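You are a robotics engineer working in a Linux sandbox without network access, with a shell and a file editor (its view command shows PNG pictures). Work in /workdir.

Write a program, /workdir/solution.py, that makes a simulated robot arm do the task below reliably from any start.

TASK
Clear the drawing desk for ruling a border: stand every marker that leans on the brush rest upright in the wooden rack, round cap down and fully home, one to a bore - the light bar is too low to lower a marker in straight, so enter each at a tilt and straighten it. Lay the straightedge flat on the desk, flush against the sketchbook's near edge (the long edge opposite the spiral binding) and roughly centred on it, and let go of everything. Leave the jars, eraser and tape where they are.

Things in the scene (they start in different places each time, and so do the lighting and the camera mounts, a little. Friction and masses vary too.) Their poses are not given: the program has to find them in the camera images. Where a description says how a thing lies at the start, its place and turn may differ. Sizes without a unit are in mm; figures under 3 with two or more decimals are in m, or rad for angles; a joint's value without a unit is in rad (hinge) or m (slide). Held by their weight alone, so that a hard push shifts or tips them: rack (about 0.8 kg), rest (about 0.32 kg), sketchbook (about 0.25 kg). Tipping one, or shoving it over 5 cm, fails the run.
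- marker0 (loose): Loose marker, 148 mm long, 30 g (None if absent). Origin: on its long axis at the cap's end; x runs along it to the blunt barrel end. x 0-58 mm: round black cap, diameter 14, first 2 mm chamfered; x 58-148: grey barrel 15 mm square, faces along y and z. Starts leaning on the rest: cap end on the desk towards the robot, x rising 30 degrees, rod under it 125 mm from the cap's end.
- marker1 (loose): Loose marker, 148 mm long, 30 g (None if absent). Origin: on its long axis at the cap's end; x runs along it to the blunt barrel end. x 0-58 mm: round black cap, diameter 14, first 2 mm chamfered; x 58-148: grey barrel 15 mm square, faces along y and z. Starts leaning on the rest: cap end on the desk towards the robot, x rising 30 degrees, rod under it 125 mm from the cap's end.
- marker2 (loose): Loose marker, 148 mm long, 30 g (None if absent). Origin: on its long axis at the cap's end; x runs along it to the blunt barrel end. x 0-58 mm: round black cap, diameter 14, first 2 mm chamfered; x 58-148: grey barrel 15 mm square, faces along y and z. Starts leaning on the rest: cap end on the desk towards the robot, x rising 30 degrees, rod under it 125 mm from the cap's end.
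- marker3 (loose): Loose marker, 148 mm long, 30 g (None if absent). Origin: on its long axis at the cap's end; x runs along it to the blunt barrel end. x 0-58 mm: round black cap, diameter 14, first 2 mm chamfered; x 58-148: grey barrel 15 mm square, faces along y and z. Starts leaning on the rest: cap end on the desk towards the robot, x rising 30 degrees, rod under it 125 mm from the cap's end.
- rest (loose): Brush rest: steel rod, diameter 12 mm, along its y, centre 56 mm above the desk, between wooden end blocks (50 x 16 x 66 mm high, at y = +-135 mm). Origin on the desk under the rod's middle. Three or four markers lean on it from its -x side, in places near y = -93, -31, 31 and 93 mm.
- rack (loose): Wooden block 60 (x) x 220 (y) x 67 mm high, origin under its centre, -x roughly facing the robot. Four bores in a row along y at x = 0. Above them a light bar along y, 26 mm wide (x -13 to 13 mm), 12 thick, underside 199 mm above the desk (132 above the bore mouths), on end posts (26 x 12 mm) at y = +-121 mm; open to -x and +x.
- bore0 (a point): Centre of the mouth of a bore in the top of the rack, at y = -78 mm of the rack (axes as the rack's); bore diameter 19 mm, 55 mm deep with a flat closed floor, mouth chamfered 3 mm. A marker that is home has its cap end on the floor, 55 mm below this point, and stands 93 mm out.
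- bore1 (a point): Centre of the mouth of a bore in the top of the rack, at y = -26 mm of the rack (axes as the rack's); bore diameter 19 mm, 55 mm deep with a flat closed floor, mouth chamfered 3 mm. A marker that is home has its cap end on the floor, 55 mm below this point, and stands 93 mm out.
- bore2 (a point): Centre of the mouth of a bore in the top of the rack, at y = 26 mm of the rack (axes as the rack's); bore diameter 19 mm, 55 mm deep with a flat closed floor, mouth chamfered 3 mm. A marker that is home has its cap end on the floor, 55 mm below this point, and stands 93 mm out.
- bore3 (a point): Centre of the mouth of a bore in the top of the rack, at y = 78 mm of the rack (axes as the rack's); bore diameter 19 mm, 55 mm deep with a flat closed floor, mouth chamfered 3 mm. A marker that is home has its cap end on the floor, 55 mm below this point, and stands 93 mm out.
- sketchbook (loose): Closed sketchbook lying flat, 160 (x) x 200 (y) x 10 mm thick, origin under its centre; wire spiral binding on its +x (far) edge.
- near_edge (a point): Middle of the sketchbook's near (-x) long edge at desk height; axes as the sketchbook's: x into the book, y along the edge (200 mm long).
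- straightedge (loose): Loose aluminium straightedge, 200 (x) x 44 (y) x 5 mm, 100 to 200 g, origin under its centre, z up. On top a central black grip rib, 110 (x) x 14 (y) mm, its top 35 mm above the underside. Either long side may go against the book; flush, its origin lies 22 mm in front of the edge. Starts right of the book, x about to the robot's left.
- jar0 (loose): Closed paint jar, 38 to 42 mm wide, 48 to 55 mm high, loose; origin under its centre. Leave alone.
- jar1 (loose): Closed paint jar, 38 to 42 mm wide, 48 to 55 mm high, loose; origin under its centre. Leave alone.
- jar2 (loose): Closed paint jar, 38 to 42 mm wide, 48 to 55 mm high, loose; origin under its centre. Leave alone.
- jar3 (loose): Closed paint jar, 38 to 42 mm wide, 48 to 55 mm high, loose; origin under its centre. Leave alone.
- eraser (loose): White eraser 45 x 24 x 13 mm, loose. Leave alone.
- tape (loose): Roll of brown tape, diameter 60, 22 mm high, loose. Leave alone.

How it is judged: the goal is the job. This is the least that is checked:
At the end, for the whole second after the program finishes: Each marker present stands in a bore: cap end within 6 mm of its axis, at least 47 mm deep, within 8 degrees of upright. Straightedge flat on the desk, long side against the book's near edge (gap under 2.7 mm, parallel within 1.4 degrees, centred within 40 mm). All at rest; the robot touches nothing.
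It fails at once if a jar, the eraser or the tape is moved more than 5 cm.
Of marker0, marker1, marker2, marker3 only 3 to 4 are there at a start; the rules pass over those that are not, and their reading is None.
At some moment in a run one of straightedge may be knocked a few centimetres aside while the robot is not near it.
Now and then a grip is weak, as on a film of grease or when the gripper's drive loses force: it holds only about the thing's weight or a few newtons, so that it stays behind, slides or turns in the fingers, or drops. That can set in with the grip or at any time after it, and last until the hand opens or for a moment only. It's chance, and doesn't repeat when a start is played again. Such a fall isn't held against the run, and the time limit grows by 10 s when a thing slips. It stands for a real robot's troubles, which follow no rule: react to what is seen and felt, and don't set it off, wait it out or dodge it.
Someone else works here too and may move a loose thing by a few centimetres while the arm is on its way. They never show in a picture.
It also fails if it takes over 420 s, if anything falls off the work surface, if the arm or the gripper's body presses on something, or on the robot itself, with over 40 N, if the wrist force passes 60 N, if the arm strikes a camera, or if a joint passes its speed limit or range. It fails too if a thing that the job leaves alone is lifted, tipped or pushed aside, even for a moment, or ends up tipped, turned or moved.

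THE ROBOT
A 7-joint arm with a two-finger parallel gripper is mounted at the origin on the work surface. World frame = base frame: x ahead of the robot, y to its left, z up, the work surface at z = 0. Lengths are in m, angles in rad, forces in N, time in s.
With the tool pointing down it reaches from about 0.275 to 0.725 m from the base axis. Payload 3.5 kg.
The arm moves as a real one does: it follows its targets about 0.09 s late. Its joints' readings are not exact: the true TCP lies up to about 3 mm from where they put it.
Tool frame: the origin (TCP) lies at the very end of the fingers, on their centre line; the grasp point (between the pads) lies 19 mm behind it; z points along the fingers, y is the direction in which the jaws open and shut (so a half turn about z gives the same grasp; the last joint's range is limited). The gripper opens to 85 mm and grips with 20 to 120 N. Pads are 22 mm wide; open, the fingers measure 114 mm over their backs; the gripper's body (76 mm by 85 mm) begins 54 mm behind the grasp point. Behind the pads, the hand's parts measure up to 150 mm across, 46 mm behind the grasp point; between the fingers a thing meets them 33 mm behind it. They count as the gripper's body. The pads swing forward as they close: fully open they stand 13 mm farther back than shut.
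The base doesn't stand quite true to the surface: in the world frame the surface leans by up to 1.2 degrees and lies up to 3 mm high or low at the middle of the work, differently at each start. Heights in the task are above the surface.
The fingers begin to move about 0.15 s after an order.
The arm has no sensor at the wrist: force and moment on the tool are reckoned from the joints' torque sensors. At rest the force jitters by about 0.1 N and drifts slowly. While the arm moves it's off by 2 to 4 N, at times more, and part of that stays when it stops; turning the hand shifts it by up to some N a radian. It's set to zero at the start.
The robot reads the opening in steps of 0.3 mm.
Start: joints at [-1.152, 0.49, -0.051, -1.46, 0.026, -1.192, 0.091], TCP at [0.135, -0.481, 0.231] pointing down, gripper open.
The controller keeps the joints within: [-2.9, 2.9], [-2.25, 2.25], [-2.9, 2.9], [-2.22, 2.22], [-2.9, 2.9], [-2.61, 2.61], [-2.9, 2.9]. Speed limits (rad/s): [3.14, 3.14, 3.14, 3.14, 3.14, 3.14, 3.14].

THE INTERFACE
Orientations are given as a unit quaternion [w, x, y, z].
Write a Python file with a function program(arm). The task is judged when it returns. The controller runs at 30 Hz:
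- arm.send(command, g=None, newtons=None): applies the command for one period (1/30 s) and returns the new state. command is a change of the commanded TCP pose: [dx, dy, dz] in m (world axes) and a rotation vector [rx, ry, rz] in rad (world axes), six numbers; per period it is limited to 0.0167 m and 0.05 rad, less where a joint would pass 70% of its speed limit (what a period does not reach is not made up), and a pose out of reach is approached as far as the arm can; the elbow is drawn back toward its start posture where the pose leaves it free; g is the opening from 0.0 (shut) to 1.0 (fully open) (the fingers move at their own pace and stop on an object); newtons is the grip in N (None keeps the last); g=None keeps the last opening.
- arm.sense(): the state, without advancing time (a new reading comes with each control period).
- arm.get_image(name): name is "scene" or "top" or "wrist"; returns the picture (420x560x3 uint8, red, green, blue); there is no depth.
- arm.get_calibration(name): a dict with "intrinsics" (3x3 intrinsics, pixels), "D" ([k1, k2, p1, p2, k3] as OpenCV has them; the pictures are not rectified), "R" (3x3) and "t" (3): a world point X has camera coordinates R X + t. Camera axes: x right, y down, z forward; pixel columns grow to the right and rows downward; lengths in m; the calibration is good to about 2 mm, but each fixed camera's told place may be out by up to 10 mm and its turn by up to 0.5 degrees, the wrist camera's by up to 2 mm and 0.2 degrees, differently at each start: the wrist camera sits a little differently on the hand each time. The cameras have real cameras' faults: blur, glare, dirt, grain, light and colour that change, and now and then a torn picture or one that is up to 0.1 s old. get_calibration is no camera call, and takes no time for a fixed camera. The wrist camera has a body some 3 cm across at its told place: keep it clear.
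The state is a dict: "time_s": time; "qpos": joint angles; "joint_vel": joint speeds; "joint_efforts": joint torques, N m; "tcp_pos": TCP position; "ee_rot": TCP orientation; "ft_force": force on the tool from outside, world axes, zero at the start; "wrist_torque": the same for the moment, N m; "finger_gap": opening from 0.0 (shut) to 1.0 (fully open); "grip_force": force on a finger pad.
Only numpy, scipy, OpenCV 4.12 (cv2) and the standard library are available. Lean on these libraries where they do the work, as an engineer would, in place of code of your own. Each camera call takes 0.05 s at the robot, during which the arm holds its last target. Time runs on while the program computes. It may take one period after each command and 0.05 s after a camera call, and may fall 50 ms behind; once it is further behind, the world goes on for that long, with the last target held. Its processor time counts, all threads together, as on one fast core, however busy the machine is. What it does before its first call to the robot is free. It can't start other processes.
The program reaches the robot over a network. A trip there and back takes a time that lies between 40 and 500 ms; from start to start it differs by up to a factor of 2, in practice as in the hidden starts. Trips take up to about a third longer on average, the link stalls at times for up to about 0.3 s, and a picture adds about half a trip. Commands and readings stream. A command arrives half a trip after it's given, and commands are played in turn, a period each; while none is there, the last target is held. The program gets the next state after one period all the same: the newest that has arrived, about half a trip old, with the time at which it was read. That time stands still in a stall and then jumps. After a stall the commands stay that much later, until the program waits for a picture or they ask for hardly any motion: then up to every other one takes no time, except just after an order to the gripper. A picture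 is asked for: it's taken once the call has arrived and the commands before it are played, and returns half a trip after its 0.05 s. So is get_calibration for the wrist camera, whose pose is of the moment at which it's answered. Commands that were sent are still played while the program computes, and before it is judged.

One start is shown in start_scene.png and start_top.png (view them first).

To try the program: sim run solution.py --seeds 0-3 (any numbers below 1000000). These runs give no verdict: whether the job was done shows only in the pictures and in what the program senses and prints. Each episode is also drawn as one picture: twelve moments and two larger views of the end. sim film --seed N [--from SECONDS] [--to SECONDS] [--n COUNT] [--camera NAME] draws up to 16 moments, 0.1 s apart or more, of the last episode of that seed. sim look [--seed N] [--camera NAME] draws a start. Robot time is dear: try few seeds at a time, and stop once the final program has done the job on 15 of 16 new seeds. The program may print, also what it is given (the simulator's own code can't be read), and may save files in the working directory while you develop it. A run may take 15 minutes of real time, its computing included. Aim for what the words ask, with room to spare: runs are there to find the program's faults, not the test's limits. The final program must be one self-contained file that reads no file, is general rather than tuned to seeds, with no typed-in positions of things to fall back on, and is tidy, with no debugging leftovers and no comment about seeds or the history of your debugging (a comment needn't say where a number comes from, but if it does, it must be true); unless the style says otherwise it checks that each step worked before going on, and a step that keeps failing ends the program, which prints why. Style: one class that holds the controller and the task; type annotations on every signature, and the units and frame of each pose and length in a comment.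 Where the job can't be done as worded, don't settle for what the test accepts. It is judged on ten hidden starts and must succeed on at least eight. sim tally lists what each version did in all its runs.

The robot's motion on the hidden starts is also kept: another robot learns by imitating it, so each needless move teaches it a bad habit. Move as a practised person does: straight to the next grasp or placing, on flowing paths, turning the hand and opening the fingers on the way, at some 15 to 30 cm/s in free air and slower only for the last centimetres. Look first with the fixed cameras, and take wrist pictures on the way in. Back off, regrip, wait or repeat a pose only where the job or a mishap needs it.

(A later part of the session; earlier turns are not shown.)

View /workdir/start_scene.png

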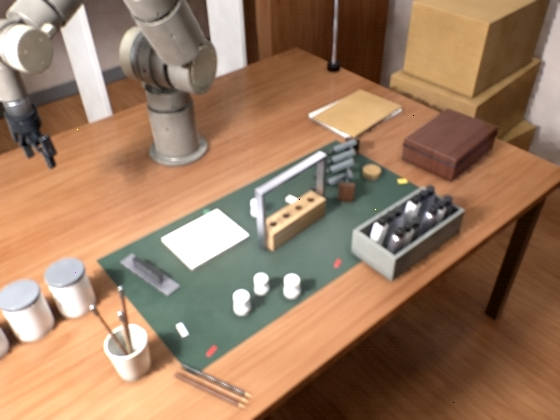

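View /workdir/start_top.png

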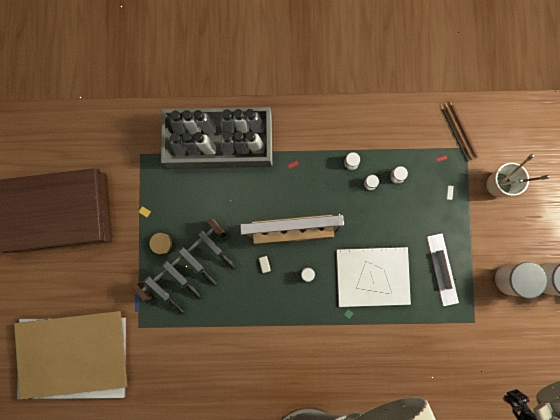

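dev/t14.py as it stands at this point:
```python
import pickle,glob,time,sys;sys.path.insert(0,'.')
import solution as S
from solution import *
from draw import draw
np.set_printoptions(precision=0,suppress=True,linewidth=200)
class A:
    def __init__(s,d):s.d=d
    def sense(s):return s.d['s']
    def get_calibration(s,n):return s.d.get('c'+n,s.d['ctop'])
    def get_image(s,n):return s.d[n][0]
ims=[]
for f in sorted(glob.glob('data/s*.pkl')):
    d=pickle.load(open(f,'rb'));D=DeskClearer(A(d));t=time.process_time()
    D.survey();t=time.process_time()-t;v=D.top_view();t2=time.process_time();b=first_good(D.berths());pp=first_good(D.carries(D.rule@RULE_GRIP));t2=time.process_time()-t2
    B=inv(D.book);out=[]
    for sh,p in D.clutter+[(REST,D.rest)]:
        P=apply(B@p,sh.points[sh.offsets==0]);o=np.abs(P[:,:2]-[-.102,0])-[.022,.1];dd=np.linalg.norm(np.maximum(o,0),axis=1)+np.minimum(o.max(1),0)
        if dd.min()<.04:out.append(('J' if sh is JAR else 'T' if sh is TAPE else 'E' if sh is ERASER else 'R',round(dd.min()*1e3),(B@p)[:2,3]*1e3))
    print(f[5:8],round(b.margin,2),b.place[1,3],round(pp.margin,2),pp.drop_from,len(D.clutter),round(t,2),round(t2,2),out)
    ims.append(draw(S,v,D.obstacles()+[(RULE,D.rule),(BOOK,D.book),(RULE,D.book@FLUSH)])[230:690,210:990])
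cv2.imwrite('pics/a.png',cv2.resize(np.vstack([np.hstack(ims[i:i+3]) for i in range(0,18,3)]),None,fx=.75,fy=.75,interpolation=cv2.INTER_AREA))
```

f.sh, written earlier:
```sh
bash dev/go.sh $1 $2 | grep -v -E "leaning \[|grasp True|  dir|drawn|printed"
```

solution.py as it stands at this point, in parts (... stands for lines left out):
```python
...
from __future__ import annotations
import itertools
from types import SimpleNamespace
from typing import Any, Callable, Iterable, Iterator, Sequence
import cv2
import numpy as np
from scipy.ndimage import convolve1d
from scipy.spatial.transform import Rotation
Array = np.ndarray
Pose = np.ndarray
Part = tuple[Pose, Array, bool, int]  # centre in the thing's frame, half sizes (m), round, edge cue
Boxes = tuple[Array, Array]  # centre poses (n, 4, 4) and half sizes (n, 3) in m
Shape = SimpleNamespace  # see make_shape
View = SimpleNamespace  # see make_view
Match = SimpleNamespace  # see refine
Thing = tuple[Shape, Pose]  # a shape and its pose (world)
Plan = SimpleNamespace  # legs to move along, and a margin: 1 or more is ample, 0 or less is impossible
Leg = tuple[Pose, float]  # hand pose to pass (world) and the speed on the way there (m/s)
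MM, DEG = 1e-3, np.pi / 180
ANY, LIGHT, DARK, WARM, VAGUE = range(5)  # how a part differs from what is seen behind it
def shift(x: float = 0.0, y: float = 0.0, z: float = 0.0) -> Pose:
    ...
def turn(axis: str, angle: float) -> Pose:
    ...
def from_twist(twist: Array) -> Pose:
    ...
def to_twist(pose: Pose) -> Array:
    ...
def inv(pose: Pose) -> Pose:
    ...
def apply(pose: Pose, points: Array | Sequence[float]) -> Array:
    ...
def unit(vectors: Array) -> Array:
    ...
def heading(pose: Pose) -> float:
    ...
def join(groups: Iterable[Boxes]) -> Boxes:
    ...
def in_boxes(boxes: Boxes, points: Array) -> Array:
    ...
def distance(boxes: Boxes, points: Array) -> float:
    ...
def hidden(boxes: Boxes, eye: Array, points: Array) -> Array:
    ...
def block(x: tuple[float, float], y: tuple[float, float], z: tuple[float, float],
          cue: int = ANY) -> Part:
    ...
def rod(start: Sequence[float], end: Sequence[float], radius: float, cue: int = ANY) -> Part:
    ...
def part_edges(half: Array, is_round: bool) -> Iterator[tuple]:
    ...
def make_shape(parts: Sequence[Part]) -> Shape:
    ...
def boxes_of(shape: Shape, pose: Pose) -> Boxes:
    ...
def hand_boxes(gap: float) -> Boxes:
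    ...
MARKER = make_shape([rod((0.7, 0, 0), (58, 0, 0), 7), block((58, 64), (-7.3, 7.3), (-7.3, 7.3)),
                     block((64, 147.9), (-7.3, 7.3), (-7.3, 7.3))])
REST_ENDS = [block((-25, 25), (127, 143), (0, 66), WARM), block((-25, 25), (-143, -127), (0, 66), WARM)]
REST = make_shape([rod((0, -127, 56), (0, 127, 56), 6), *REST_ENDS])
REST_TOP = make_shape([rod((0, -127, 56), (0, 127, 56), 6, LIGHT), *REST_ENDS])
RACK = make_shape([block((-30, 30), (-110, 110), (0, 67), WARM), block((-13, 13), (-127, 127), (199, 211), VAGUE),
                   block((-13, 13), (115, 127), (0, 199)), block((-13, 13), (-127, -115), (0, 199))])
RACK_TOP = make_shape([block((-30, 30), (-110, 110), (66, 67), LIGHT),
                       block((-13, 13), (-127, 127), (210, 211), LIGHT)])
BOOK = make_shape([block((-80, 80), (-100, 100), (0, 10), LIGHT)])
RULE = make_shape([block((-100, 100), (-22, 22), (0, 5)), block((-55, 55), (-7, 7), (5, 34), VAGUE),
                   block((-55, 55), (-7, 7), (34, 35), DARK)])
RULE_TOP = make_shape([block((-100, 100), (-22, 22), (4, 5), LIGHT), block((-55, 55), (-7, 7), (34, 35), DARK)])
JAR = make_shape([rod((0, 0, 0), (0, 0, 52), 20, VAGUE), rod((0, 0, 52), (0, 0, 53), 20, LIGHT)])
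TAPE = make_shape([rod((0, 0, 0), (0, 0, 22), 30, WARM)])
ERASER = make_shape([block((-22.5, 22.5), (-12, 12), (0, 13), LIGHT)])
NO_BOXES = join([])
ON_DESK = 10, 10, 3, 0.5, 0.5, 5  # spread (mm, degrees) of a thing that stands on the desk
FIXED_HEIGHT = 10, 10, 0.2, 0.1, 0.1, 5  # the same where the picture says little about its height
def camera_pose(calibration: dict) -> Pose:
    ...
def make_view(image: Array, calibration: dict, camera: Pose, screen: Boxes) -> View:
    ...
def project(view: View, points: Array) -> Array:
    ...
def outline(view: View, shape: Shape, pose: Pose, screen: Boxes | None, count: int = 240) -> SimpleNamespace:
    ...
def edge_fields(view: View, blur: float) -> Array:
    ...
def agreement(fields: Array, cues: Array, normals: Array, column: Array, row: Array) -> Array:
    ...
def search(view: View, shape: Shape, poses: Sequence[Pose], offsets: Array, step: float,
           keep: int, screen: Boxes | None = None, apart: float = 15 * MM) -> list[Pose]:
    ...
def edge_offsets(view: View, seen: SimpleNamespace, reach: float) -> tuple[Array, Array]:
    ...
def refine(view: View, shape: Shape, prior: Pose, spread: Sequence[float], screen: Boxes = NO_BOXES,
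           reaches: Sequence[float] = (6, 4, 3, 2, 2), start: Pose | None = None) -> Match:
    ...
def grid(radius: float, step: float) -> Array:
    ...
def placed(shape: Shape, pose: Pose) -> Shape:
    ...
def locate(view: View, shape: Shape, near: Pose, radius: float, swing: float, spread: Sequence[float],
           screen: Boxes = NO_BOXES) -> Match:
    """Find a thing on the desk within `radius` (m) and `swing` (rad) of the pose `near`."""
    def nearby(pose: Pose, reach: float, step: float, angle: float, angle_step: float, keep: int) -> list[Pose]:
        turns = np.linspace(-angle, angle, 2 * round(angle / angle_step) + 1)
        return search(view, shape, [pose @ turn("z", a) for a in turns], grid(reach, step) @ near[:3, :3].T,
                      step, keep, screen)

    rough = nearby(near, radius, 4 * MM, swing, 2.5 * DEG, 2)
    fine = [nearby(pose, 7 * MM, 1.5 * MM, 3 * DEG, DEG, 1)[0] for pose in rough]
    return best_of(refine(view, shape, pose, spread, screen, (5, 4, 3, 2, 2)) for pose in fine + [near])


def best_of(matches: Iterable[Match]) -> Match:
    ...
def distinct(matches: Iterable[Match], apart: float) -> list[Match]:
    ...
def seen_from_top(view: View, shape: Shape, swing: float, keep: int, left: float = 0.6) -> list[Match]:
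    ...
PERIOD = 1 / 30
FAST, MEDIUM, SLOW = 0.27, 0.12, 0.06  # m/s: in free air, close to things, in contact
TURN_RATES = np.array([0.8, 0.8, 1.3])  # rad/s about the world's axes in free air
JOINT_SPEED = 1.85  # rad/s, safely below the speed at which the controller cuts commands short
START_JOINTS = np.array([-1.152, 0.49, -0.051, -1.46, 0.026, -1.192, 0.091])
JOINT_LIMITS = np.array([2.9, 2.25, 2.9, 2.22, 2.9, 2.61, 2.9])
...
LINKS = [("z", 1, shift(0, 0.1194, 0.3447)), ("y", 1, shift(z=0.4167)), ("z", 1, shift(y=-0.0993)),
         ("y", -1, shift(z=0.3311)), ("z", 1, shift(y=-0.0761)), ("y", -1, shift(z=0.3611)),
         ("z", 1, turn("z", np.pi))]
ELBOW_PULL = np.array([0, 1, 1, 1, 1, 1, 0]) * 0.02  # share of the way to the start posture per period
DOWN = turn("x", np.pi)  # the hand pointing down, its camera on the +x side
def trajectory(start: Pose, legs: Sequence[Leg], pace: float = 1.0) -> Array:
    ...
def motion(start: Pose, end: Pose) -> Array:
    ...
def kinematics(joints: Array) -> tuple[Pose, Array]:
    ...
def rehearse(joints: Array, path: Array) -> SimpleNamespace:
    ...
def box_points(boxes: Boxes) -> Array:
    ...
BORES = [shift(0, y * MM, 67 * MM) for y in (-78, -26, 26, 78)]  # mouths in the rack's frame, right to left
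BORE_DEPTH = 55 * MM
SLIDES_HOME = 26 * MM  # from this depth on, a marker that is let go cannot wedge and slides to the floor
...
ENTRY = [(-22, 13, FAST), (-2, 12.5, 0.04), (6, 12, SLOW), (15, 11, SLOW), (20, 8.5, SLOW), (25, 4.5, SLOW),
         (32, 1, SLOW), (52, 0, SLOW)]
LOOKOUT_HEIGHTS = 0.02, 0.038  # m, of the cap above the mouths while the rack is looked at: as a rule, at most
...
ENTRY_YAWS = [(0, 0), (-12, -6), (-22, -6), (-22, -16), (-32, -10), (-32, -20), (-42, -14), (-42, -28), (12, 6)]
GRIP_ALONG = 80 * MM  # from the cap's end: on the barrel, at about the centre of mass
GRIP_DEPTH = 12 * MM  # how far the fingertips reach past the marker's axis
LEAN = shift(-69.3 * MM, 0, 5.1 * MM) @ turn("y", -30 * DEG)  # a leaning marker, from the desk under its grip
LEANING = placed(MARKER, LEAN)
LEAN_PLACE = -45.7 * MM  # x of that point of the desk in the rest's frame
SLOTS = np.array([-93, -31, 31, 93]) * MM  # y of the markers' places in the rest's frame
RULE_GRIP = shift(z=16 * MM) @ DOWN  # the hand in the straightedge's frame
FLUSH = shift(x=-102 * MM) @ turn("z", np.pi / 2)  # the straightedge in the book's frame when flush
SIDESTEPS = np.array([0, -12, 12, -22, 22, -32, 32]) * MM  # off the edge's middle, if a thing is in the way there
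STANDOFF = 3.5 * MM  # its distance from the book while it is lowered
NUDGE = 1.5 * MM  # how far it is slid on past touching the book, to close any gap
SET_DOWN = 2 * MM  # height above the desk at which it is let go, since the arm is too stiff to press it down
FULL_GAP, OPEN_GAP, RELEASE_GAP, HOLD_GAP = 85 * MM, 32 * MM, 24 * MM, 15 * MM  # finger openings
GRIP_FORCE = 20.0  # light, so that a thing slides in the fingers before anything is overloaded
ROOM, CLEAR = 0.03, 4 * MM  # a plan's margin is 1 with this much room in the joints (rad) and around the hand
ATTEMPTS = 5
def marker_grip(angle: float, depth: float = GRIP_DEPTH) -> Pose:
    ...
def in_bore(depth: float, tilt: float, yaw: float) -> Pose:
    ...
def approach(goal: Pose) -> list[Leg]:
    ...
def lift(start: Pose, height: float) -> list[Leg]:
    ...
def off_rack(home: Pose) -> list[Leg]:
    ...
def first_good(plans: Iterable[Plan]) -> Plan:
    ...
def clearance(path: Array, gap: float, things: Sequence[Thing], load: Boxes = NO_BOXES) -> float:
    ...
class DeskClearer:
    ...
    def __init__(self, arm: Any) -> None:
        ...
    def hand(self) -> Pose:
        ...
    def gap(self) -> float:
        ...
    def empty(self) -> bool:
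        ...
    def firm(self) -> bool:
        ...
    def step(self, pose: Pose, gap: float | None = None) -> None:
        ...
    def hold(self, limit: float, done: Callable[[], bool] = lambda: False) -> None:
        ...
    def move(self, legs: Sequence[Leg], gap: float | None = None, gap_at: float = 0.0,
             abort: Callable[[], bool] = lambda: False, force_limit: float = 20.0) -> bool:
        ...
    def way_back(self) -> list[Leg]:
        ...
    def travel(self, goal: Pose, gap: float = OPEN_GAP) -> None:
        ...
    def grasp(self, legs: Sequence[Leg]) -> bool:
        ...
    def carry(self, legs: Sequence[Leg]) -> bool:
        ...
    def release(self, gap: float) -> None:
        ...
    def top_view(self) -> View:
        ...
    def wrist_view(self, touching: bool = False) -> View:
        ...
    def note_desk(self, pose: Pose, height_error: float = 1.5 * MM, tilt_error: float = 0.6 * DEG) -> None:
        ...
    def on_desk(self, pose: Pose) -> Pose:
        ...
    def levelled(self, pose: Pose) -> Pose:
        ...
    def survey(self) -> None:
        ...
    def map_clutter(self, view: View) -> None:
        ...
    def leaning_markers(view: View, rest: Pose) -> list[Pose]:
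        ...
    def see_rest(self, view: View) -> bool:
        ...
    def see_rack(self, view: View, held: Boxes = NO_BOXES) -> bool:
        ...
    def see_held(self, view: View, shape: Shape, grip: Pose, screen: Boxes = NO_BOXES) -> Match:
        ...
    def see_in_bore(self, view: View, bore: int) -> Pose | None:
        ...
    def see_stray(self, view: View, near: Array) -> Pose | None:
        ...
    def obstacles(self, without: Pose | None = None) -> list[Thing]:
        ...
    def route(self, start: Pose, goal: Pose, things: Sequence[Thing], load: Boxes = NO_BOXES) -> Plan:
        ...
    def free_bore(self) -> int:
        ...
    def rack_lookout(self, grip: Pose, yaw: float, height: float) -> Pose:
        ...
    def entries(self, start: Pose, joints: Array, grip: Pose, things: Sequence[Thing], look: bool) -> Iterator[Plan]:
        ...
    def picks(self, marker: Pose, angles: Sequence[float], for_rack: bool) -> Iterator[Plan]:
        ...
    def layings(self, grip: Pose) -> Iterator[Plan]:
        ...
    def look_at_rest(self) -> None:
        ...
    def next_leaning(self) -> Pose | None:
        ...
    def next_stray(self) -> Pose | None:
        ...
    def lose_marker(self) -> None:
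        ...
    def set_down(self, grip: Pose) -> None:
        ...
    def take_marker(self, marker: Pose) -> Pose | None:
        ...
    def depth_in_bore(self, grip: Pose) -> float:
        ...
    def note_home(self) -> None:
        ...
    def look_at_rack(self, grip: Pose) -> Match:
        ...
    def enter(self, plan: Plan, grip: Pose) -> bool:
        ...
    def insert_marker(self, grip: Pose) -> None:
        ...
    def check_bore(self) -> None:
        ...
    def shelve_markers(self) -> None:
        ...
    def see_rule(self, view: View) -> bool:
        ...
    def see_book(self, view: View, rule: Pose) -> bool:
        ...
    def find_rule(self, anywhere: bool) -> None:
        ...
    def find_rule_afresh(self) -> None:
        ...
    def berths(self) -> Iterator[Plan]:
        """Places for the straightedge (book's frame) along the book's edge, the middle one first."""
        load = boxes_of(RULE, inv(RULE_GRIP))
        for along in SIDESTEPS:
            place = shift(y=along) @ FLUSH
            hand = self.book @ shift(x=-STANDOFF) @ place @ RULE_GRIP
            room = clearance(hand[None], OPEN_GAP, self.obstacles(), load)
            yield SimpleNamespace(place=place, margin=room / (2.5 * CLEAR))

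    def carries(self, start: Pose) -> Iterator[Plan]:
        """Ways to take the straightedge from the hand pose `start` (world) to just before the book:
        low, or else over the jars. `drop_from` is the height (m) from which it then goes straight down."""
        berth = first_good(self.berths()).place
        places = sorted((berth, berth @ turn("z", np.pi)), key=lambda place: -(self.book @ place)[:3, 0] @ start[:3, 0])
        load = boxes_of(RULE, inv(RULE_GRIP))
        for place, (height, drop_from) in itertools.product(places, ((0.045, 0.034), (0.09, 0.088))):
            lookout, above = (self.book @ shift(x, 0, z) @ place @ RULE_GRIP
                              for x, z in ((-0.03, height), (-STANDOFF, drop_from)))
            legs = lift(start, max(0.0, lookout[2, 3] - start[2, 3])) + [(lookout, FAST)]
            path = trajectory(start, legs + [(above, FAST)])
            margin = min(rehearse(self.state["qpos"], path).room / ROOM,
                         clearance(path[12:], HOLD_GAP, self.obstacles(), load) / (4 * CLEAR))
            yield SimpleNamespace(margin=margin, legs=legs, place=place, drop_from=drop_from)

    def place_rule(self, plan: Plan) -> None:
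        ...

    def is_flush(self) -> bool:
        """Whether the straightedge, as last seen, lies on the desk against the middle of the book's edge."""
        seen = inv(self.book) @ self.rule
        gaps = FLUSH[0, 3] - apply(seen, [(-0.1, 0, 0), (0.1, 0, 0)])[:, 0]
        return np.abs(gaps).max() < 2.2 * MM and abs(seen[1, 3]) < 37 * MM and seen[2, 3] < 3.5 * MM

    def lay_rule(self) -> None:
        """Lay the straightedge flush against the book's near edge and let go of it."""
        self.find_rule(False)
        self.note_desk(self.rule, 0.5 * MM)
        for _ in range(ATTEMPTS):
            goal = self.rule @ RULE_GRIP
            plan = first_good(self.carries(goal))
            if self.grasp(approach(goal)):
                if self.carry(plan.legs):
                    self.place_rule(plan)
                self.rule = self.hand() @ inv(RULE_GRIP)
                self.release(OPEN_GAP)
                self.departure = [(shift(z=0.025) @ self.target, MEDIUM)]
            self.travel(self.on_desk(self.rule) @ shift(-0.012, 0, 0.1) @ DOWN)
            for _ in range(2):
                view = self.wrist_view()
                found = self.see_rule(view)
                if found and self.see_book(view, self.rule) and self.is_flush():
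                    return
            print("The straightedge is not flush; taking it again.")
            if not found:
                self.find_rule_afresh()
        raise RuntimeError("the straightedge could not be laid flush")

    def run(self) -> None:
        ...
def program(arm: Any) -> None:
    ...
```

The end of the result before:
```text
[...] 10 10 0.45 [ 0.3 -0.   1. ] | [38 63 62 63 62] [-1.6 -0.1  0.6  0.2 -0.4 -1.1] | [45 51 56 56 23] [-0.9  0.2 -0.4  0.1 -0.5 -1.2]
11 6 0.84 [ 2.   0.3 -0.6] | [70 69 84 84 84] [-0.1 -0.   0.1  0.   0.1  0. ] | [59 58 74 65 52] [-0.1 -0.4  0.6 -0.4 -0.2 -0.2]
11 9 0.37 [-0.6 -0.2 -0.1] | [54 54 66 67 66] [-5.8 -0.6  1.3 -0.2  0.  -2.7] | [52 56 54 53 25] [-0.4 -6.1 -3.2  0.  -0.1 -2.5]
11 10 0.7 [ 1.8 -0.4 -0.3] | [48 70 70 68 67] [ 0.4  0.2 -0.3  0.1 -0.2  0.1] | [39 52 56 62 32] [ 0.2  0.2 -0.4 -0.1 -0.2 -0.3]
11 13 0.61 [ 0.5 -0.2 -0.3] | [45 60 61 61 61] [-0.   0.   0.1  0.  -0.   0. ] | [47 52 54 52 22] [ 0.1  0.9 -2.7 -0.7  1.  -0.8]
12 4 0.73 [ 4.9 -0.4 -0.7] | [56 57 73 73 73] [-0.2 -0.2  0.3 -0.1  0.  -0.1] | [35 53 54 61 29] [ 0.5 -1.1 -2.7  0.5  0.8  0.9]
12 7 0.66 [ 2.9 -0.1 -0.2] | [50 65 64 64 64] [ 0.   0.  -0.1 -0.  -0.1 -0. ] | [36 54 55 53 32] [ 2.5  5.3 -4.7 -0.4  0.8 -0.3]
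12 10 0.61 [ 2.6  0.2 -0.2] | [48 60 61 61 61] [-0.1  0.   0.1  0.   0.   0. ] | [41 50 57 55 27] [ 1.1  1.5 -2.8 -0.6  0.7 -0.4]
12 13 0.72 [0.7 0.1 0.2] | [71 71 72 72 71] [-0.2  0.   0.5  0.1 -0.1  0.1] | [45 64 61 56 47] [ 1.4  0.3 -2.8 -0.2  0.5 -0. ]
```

```bash
cd /workdir && export OMP_NUM_THREADS=1 OPENBLAS_NUM_THREADS=1; cat > dev/e32.py <<'E'
exec(open('dev/ed.py').read())
rep('''    fine = [nearby(pose, 7 * MM, 1.5 * MM, 3 * DEG, DEG, 1)[0] for pose in rough]
''','''    if spread[2] > 1:  # the height is in doubt, and with it the size in the picture
        sight = view.eye - apply(rough[0], shape.frames[0, :3, 3])
        rough += [shift(*sight / sight[2] * rise * MM) @ rough[0] for rise in (-4, 4, 8)]
    fine = [nearby(pose, 7 * MM, 1.5 * MM, 3 * DEG, DEG, 1)[0] for pose in rough]
''')
between("        load = boxes_of(RULE, inv(RULE_GRIP))\n        for along","    def carries",'''        lowered = join([boxes_of(RULE, inv(RULE_GRIP)), hand_boxes(OPEN_GAP)])
        points = np.concatenate([apply(pose, shape.points) for shape, pose in self.obstacles()])
        for along in SIDESTEPS:
            place = shift(y=along) @ FLUSH
            hand = self.book @ shift(x=-STANDOFF) @ place @ RULE_GRIP
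            yield SimpleNamespace(place=place, margin=distance(lowered, apply(inv(hand), points)) / (2.5 * CLEAR))

''')
between("        return np.abs(gaps).max() < 2.2","    def lay_rule",'''        flat = seen[2, 3] < 3.5 * MM and seen[2, 2] > np.cos(2.5 * DEG)
        return flat and -5 * MM < gaps.min() and gaps.max() < 2 * MM and abs(seen[1, 3]) < 37 * MM

''')
save()
E
python3 dev/e32.py; python3 dev/t14.py | grep "\[(";  bash dev/f.sh 6-7; bash dev/f.sh 0; bash dev/f.sh 12-13
```

```text
s02 1.72 -0.012 2.29 0.088 5 1.69 0.06 [('J', 10, array([-147.,  119.]))]
s03 0.08 -0.032 1.31 0.034 4 1.6 0.07 [('E', -3, array([-145.,   83.])), ('R', 35, array([-119.,  280.]))]
s10 2.62 0.0 1.47 0.034 6 1.61 0.03 [('J', 27, array([-144.,  143.]))]
s12 1.18 -0.032 2.2 0.088 6 1.8 0.11 [('J', 6, array([-150.,   90.]))]
s17 2.32 0.0 1.96 0.034 7 1.78 0.03 [('E', 23, array([-118.,  136.]))]
seed 6: ran (79.98 s, 5.84 s of it while the program computed)
  peaks (forces smoothed over 0.04 s; joint_speed as a share of its limit): {'wrist_N': 37.08, 'joint_speed': 0.57}; upsets: ['straightedge knocked at 8.6 s']
       9.2 v3 route 2 1.38
      15.0 v4 held  [-0.2 -0.6  2.4 -0.   0.3  0.1] [0.41 0.47 0.56 0.35 0.6  0.04 0.54]
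      15.0 v4 rack True [-5.  -2.3  6.5 -0.3  0.4 -0.7] [0.83 0.67 0.8  0.82 0.85 0.67]
      18.6 v5 held  [-0.1  0.1  0.2 -0.1 -0.4 -0. ] [0.54 0.54]
      18.9 v5 enter True cap [0.2 0.6 1.6] F [-1. -2. -1.] [3. 1. 3.] end [  0.1   0.3 -31.2] [-0.  0.  0.] yaw -22
      18.9 v5 route 2 3.97
      22.6 v6 route 2 2.81
      27.8 v7 held  [-0.3 -0.  -0.1 -0.  -0.2  0. ] [0.39 0.39 0.07 0.42 0.43 0.1 ]
      27.8 v7 rack True [-1.1 -0.3  0.1  0.1  0.1  0.1] [0.7  0.57 0.7  0.71 0.71 0.7 ]
      29.9 v7 move False dF [ 7.7  4.  18.4] gap 14.4
    A marker has not gone into its bore; backing out.
      31.6 v7 move True dF [13.8  5.4 39.1] gap 14.4
      31.6 v7 enter False cap [0.1 0.2 1.8] F [-12.  -1.  -2.] [ 2.  4. 37.] end [-21.9  -0.9  36.1] [ 1. -0. -1.] yaw -22
      32.5 v8 held SLIP [-12.7   0.2  11.9   0.    0.9   0. ] [0.2  0.38 0.55 0.4  0.37 0.31]
      32.5 v8 rack True [ 2.3  2.  -0.3 -0.2 -0.3 -0.1] [0.7  0.59 0.69 0.7  0.69 0.7 ]
    Laying a marker down for a new grip.
      39.6 v9 stray (array([0.423, 0.099, 0.011]), array([ 0.478,  0.879, -0.005])) [0.58 0.46 0.38 0.3  0.3  0.27]
      47.4 v10 held  [ 2.8 -0.1  0.3 -0.  -0.3  0. ] [0.18 0.38 0.35 0.34 0.33 0.29]
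      47.4 v10 rack True [-1.2 -1.5  0.8 -0.   0.2 -0. ] [0.71 0.54 0.7  0.71 0.71 0.7 ]
      51.1 v11 held  [ 1.  -0.5  0.2 -0.  -0.  -0.1] [0.51 0.5 ]
      51.3 v11 enter True cap [0.1 0.3 2.8] F [-1. -0. -0.] [0. 2. 2.] end [  0.2  -0.  -31.6] [-0.  1.  0.] yaw -22
      51.3 v11 route 2 2.72
      54.7 v12 route 2 2.76
      59.1 v12 move True dF [ 5.2  4.2 12.5] gap 14.4
      60.0 v13 held  [ 0.9 -0.2  3.3 -0.   1.2  0. ] [0.44 0.45 0.61 0.46 0.1  0.49 0.53]
      60.0 v13 rack True [ 0.5  0.8 -0.4  0.3  0.   0.1] [0.63 0.49 0.64 0.62 0.63 0.62]
      63.6 v14 held  [-0.   0.1  0.1 -0.1 -0.1 -0.1] [0.59 0.59]
      63.9 v14 enter True cap [0.2 0.5 2.4] F [-2. -2. -0.] [1. 0. 3.] end [  0.2  -0.8 -36. ] [-0.  0.  2.] yaw -12
      70.2 v16 move False dF [1.9 2.4 4. ] gap 13.8
    The grip has gone weak; taking hold again.
      74.8 v17 held  [ 0.9  0.3 -0.1 -0.1  0.  -0. ] [0.86 0.86]
      78.2 v18 flush True [-0.1 -0.2 -0.6  1. ] [0.91 0.58 0.91 0.91 0.84 0.58 0.99 0.62 0.97 0.64 0.58 0.99]
      78.2 v18 DONE track [0.1 0.2 0. ] [0.4 0.5 0.4]
seed 7: ran (50.26 s, 4.53 s of it while the program computed)
  peaks (forces smoothed over 0.04 s; joint_speed as a share of its limit): {'wrist_N': 11.31, 'joint_speed': 0.56}; upsets: ['straightedge knocked at 13.7 s']
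      13.0 v4 held  [-0.3  1.  -0.1  0.1  0.   0.1] [0.46 0.49 0.52 0.45 0.4  0.55]
      13.0 v4 rack True [-0.9 -4.4  2.2  0.3 -0.6 -0.5] [0.76 0.58 0.47 0.75 0.75 0.55]
      16.4 v5 held  [ 0.3 -0.1 -0.   0.   0.1  0. ] [0.67 0.67]
      16.6 v5 enter True cap [-0.1  0.1  1.9] F [-1. -1. -1.] [2. 1. 2.] end [  1.5   0.4 -44.1] [ 1. -1.  0.] yaw -12
      23.6 v7 held  [ 1.   0.4  0.2  0.1 -0.2  0.2] [0.62 0.61]
      23.6 v7 rack True [ 0.4 -0.2 -0.7  0.   0.1  0.1] [0.68 0.35 0.69 0.69 0.69 0.68]
      26.8 v8 held  [ 0.  -0.   0.4 -0.1 -0.2 -0.1] [0.53 0.52]
      27.0 v8 enter True cap [-0.   0.5  2.5] F [-3. -1.  0.] [-0.  1.  4.] end [ -0.1   0.4 -48.7] [-1.  0.  2.] yaw 0
      34.0 v10 held  [ 0.6  0.3  0.3  0.  -0.1  0.1] [0.65 0.66]
      34.0 v10 rack True [ 0.2 -0.7  1.  -0.1 -0.3 -0.4] [0.67 0.19 0.66 0.66 0.66 0.66]
      37.2 v11 held  [-0.2  0.   0.  -0.1 -0.6 -0. ] [0.66 0.66]
      37.4 v11 enter True cap [-0.1  0.   3. ] F [-0. -0. -1.] [6. 2. 4.] end [ -0.4  -0.1 -48.2] [0. 1. 0.] yaw 0
      44.7 v13 move True dF [ 3.  5. 15.] gap 13.5
      45.5 v14 held  [ 0.7  0.3 -0.3 -0.1 -0.1 -0. ] [0.87 0.87]
      48.6 v15 flush True [ 0.2 -0.2  0.8 -0.1] [0.95 0.66 0.95 0.95 0.85 0.53 0.97 0.56 0.97 0.97 0.67 0.97]
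      48.6 v15 DONE track [0.3 0.3 0. ] [0.7 0.7 1. ]
2 run
seed 0: stopped at 74.87 s: the force at the wrist passed 60 N (74.87 s, 6.67 s of it while the program computed)
  peaks (forces smoothed over 0.04 s; joint_speed as a share of its limit): {'wrist_N': 61.4, 'joint_speed': 0.56}; upsets: ['straightedge knocked at 48.3 s']
      12.9 v4 held  [ 0.3 -0.8  4.7 -0.1  0.2  0. ] [0.32 0.38 0.48 0.56 0.06 0.01 0.42]
      12.9 v4 rack True [-1.9  2.2  7.1  0.1 -0.1  0.1] [0.58 0.41 0.59 0.56 0.75 0.47]
      16.3 v5 held  [ 1.5  0.4  3.  -0.1  0.1 -0.1] [0.37 0.43 0.58 0.43 0.26 0.44 0.54]
      16.7 v5 enter True cap [-0.  -0.3  1.8] F [-1. -2. -1.] [5. 2. 5.] end [  0.4  -0.2 -47.9] [ 0.  1. -0.] yaw -12
      24.0 v7 held SLIP [-0.9  0.1 10.3 -0.  -0.8 -0. ] [0.19 0.49 0.64 0.5  0.52 0.34]
      24.0 v7 rack True [ 1.7  0.4  1.8  0.4 -0.1  0. ] [0.44 0.27 0.44 0.55 0.52 0.55]
    Laying a marker down for a new grip.
      27.8 v7 move True dF [ 3.9  6.8 11.1] gap 14.4
      30.4 v7 move True dF [ 4.3  5.7 14.7] gap 85.1
      31.2 v8 stray (array([0.355, 0.092, 0.006]), array([ 0.496,  0.868, -0.   ])) [0.57 0.48 0.38 0.37 0.29 0.29]
      37.7 v8 move True dF [ 4.9  7.9 30.3] gap 14.4
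      38.4 v9 held  [ 3.7 -0.5  0.4 -0.  -0.4 -0. ] [0.31 0.47 0.56 0.55 0.51 0.33]
      38.4 v9 rack True [-0.5  0.1 -1.3  0.   0.1  0.1] [0.6  0.35 0.46 0.59 0.59 0.6 ]
      41.7 v10 held  [ 2.   0.   0.3 -0.  -0.3  0. ] [0.42 0.53]
      41.9 v10 enter True cap [-0.1 -0.2  3. ] F [-2. -1. -1.] [3. 1. 3.] end [ -0.4  -0.5 -48.5] [-0.  0.  1.] yaw 0
      49.6 v12 held SLIP [11.  -3.  -7.9  0.  -2.2  0.1] [0.31 0.47 0.58 0.58 0.45 0.48]
      49.6 v12 rack True [ 0.6  0.5  0.8  0.1 -0.4  0. ] [0.51 0.51 0.31 0.53 0.54 0.52]
    Laying a marker down for a new grip.
      56.0 v12 move True dF [ 6.9  6.4 13. ] gap 85.1
      56.7 v13 stray (array([0.365, 0.093, 0.007]), array([0.417, 0.909, 0.001])) [0.56 0.49 0.4  0.36 0.3  0.29]
      63.5 v13 move True dF [ 6.6  8.5 27. ] gap 14.4
      64.1 v14 held  [ 5.  -0.2  0.8 -0.  -0.2  0.1] [0.3  0.64]
      64.1 v14 rack True [ 0.8  0.4  0.2  0.1 -0.2  0.2] [0.43 0.26 0.42 0.53 0.52 0.53]
      67.5 v15 held  [ 0.7  0.1  0.2 -0.1 -0.2 -0. ] [0.62 0.62]
      67.7 v15 enter True cap [-0.1 -0.1  2.5] F [ 0. -1. -2.] [2. 1. 1.] end [  0.4  -1.2 -39.5] [ 1.  1. -0.] yaw 0
      74.0 v17 move False dF [1.1 1.4 5. ] gap 13.8
    The grip has gone weak; taking hold again.
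1 run
seed 12: ran (62.46 s, 4.55 s of it while the program computed)
  peaks (forces smoothed over 0.04 s; joint_speed as a share of its limit): {'wrist_N': 6.57, 'joint_speed': 0.55}; upsets: ['straightedge knocked at 11.3 s']
      12.7 v4 held  [-0.2  0.3  0.2 -0.1 -0.2 -0.1] [0.52 0.55]
      12.7 v4 rack True [ 2.1 -5.4  6.3 -0.3 -1.  -0. ] [0.62 0.79 0.59 0.8  0.79 0.21]
      15.9 v5 held  [-0.2  0.2  0.3 -0.1 -0.2 -0. ] [0.64 0.64]
      16.2 v5 enter True cap [ 0.2 -0.   2.2] F [-1. -3. -0.] [ 2. -0.  2.] end [  0.   -0.4 -47.4] [ 1. -1.  1.] yaw 0
      23.1 v7 held  [ 0.8 -0.3 -0.3 -0.1 -0.4 -0.1] [0.56 0.57]
      23.1 v7 rack True [-0.   0.7  0.1  0.1  0.2 -0. ] [0.65 0.43 0.53 0.64 0.67 0.64]
      26.3 v8 held  [-0.2 -0.1 -0.2  0.  -0.2  0. ] [0.58 0.58]
      26.6 v8 enter True cap [0.3 0.5 2.5] F [ 0. -1. -1.] [3. 2. 2.] end [ -0.4   0.1 -47.8] [1. 1. 1.] yaw 0
      33.6 v10 held  [ 0.6 -0.1 -0.5 -0.1 -0.5 -0.1] [0.54 0.52]
      33.6 v10 rack True [ 0.5  1.   0.8  0.3 -0.1  0.2] [0.6  0.22 0.48 0.61 0.61 0.6 ]
      37.0 v11 held  [ 0.2 -0.2 -0.4  0.  -0.1  0.1] [0.58 0.58]
      37.2 v11 enter True cap [0.1 0.5 2.6] F [-2. -1.  0.] [0. 1. 3.] end [  0.1  -0.1 -42.3] [-1.  1.  0.] yaw 0
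      44.2 v13 held  [-0.4  0.1 -0.2 -0.1 -0.3 -0.1] [0.48 0.49 0.34 0.47 0.36 0.48]
      44.2 v13 rack True [-0.5  1.5 -1.3 -0.2  0.3  0.1] [0.73 0.39 0.72 0.73 0.73 0.73]
      47.7 v14 held  [ 0.1 -0.1 -0.1  0.   0.1  0. ] [0.52 0.51]
      47.9 v14 enter True cap [0.1 0.9 1.7] F [-1. -1.  1.] [1. 1. 3.] end [  0.6  -0.5 -39.2] [0. 0. 1.] yaw 0
      57.2 v17 held  [ 0.8  0.4 -0.5 -0.   0.1 -0.1] [0.8 0.8]
      60.8 v18 flush True [ -0.6  -0.5 -31.3  -1.2] [0.81 0.52 0.81 0.81 0.75 0.81 0.93 0.41 0.9  0.92 0.66 0.93]
      60.8 v18 DONE track [ 0.1  0.  -0.1] [0.3 0.5 0.5]
seed 13: ran (64.13 s, 4.36 s of it while the program computed)
  peaks (forces smoothed over 0.04 s; joint_speed as a share of its limit): {'wrist_N': 7.35, 'joint_speed': 0.56}; upsets: ['rack was moved 32 mm at 5.9 s']
      13.2 v4 held  [-0.  -0.6  0.  -0.  -0.6 -0. ] [0.66 0.66]
      13.2 v4 rack True [-20.7 -29.8   2.8  -0.2  -0.   -0.3] [0.8  0.68 0.8  0.79 0.79 0.03]
      16.6 v5 held  [-0.4 -0.   0.  -0.  -0.5  0.1] [0.74 0.74]
      16.9 v5 enter True cap [0.4 0.6 2.6] F [-1. -1. -2.] [4. 2. 1.] end [  0.5  -0.7 -35.6] [-1. -1. -1.] yaw -12
      24.3 v7 held  [ 1.  -0.  -0.1 -0.  -0.2 -0. ] [0.54 0.52]
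      24.3 v7 rack True [-0.3 -0.3  0.5 -0.2  0.1 -0. ] [0.69 0.26 0.37 0.7  0.7  0.69]
      27.8 v8 held  [ 0.  -0.  -0.1  0.  -0.  -0. ] [0.62 0.57]
      28.1 v8 enter True cap [0.3 0.5 2.7] F [-0. -1.  0.] [4. 2. 4.] end [  1.2   0.3 -40.3] [2. 1. 2.] yaw -12
      35.2 v10 held  [ 1.8 -0.9  0.3  0.   0.   0.1] [0.36 0.53]
      35.2 v10 rack True [-0.1 -0.  -0.5  0.4  0.1 -0.1] [0.67 0.32 0.67 0.66 0.67 0.67]
      38.7 v11 held  [-0. -0.  0. -0. -0.  0.] [0.57 0.57]
      38.9 v11 enter True cap [0.2 0.3 2.7] F [-1. -1. -1.] [4. 1. 3.] end [  1.   -0.8 -40.2] [-0. -1.  1.] yaw 0
      46.2 v13 held  [ 1.2  0.1  0.7 -0.1  0.1 -0.1] [0.49 0.53]
      46.2 v13 rack True [ 0.2  1.8  0.1 -0.1 -0.1  0.1] [0.69 0.33 0.69 0.7  0.7  0.7 ]
      49.7 v14 held  [-0.1  0.2  0.5 -0.1 -0.  -0. ] [0.56 0.58]
      49.9 v14 enter True cap [0.2 0.4 2.5] F [-2. -2. -2.] [3. 1. 2.] end [  0.   -0.3 -42.2] [-1. -1. -0.] yaw 0
      58.3 v16 move True dF [ 3.7  4.2 11.6] gap 13.2
      59.1 v17 held  [ 1.6  0.3 -0.7  0.   0.3 -0.1] [0.86 0.86]
      62.4 v18 flush True [-0.3 -0.2  0.6  1.4] [0.88 0.6  0.88 0.88 0.89 0.43 0.98 0.21 0.96 0.98 0.76 0.98]
      62.4 v18 DONE track [0.2 0.2 0. ] [0.2 0.4 0.4]
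2 run
```

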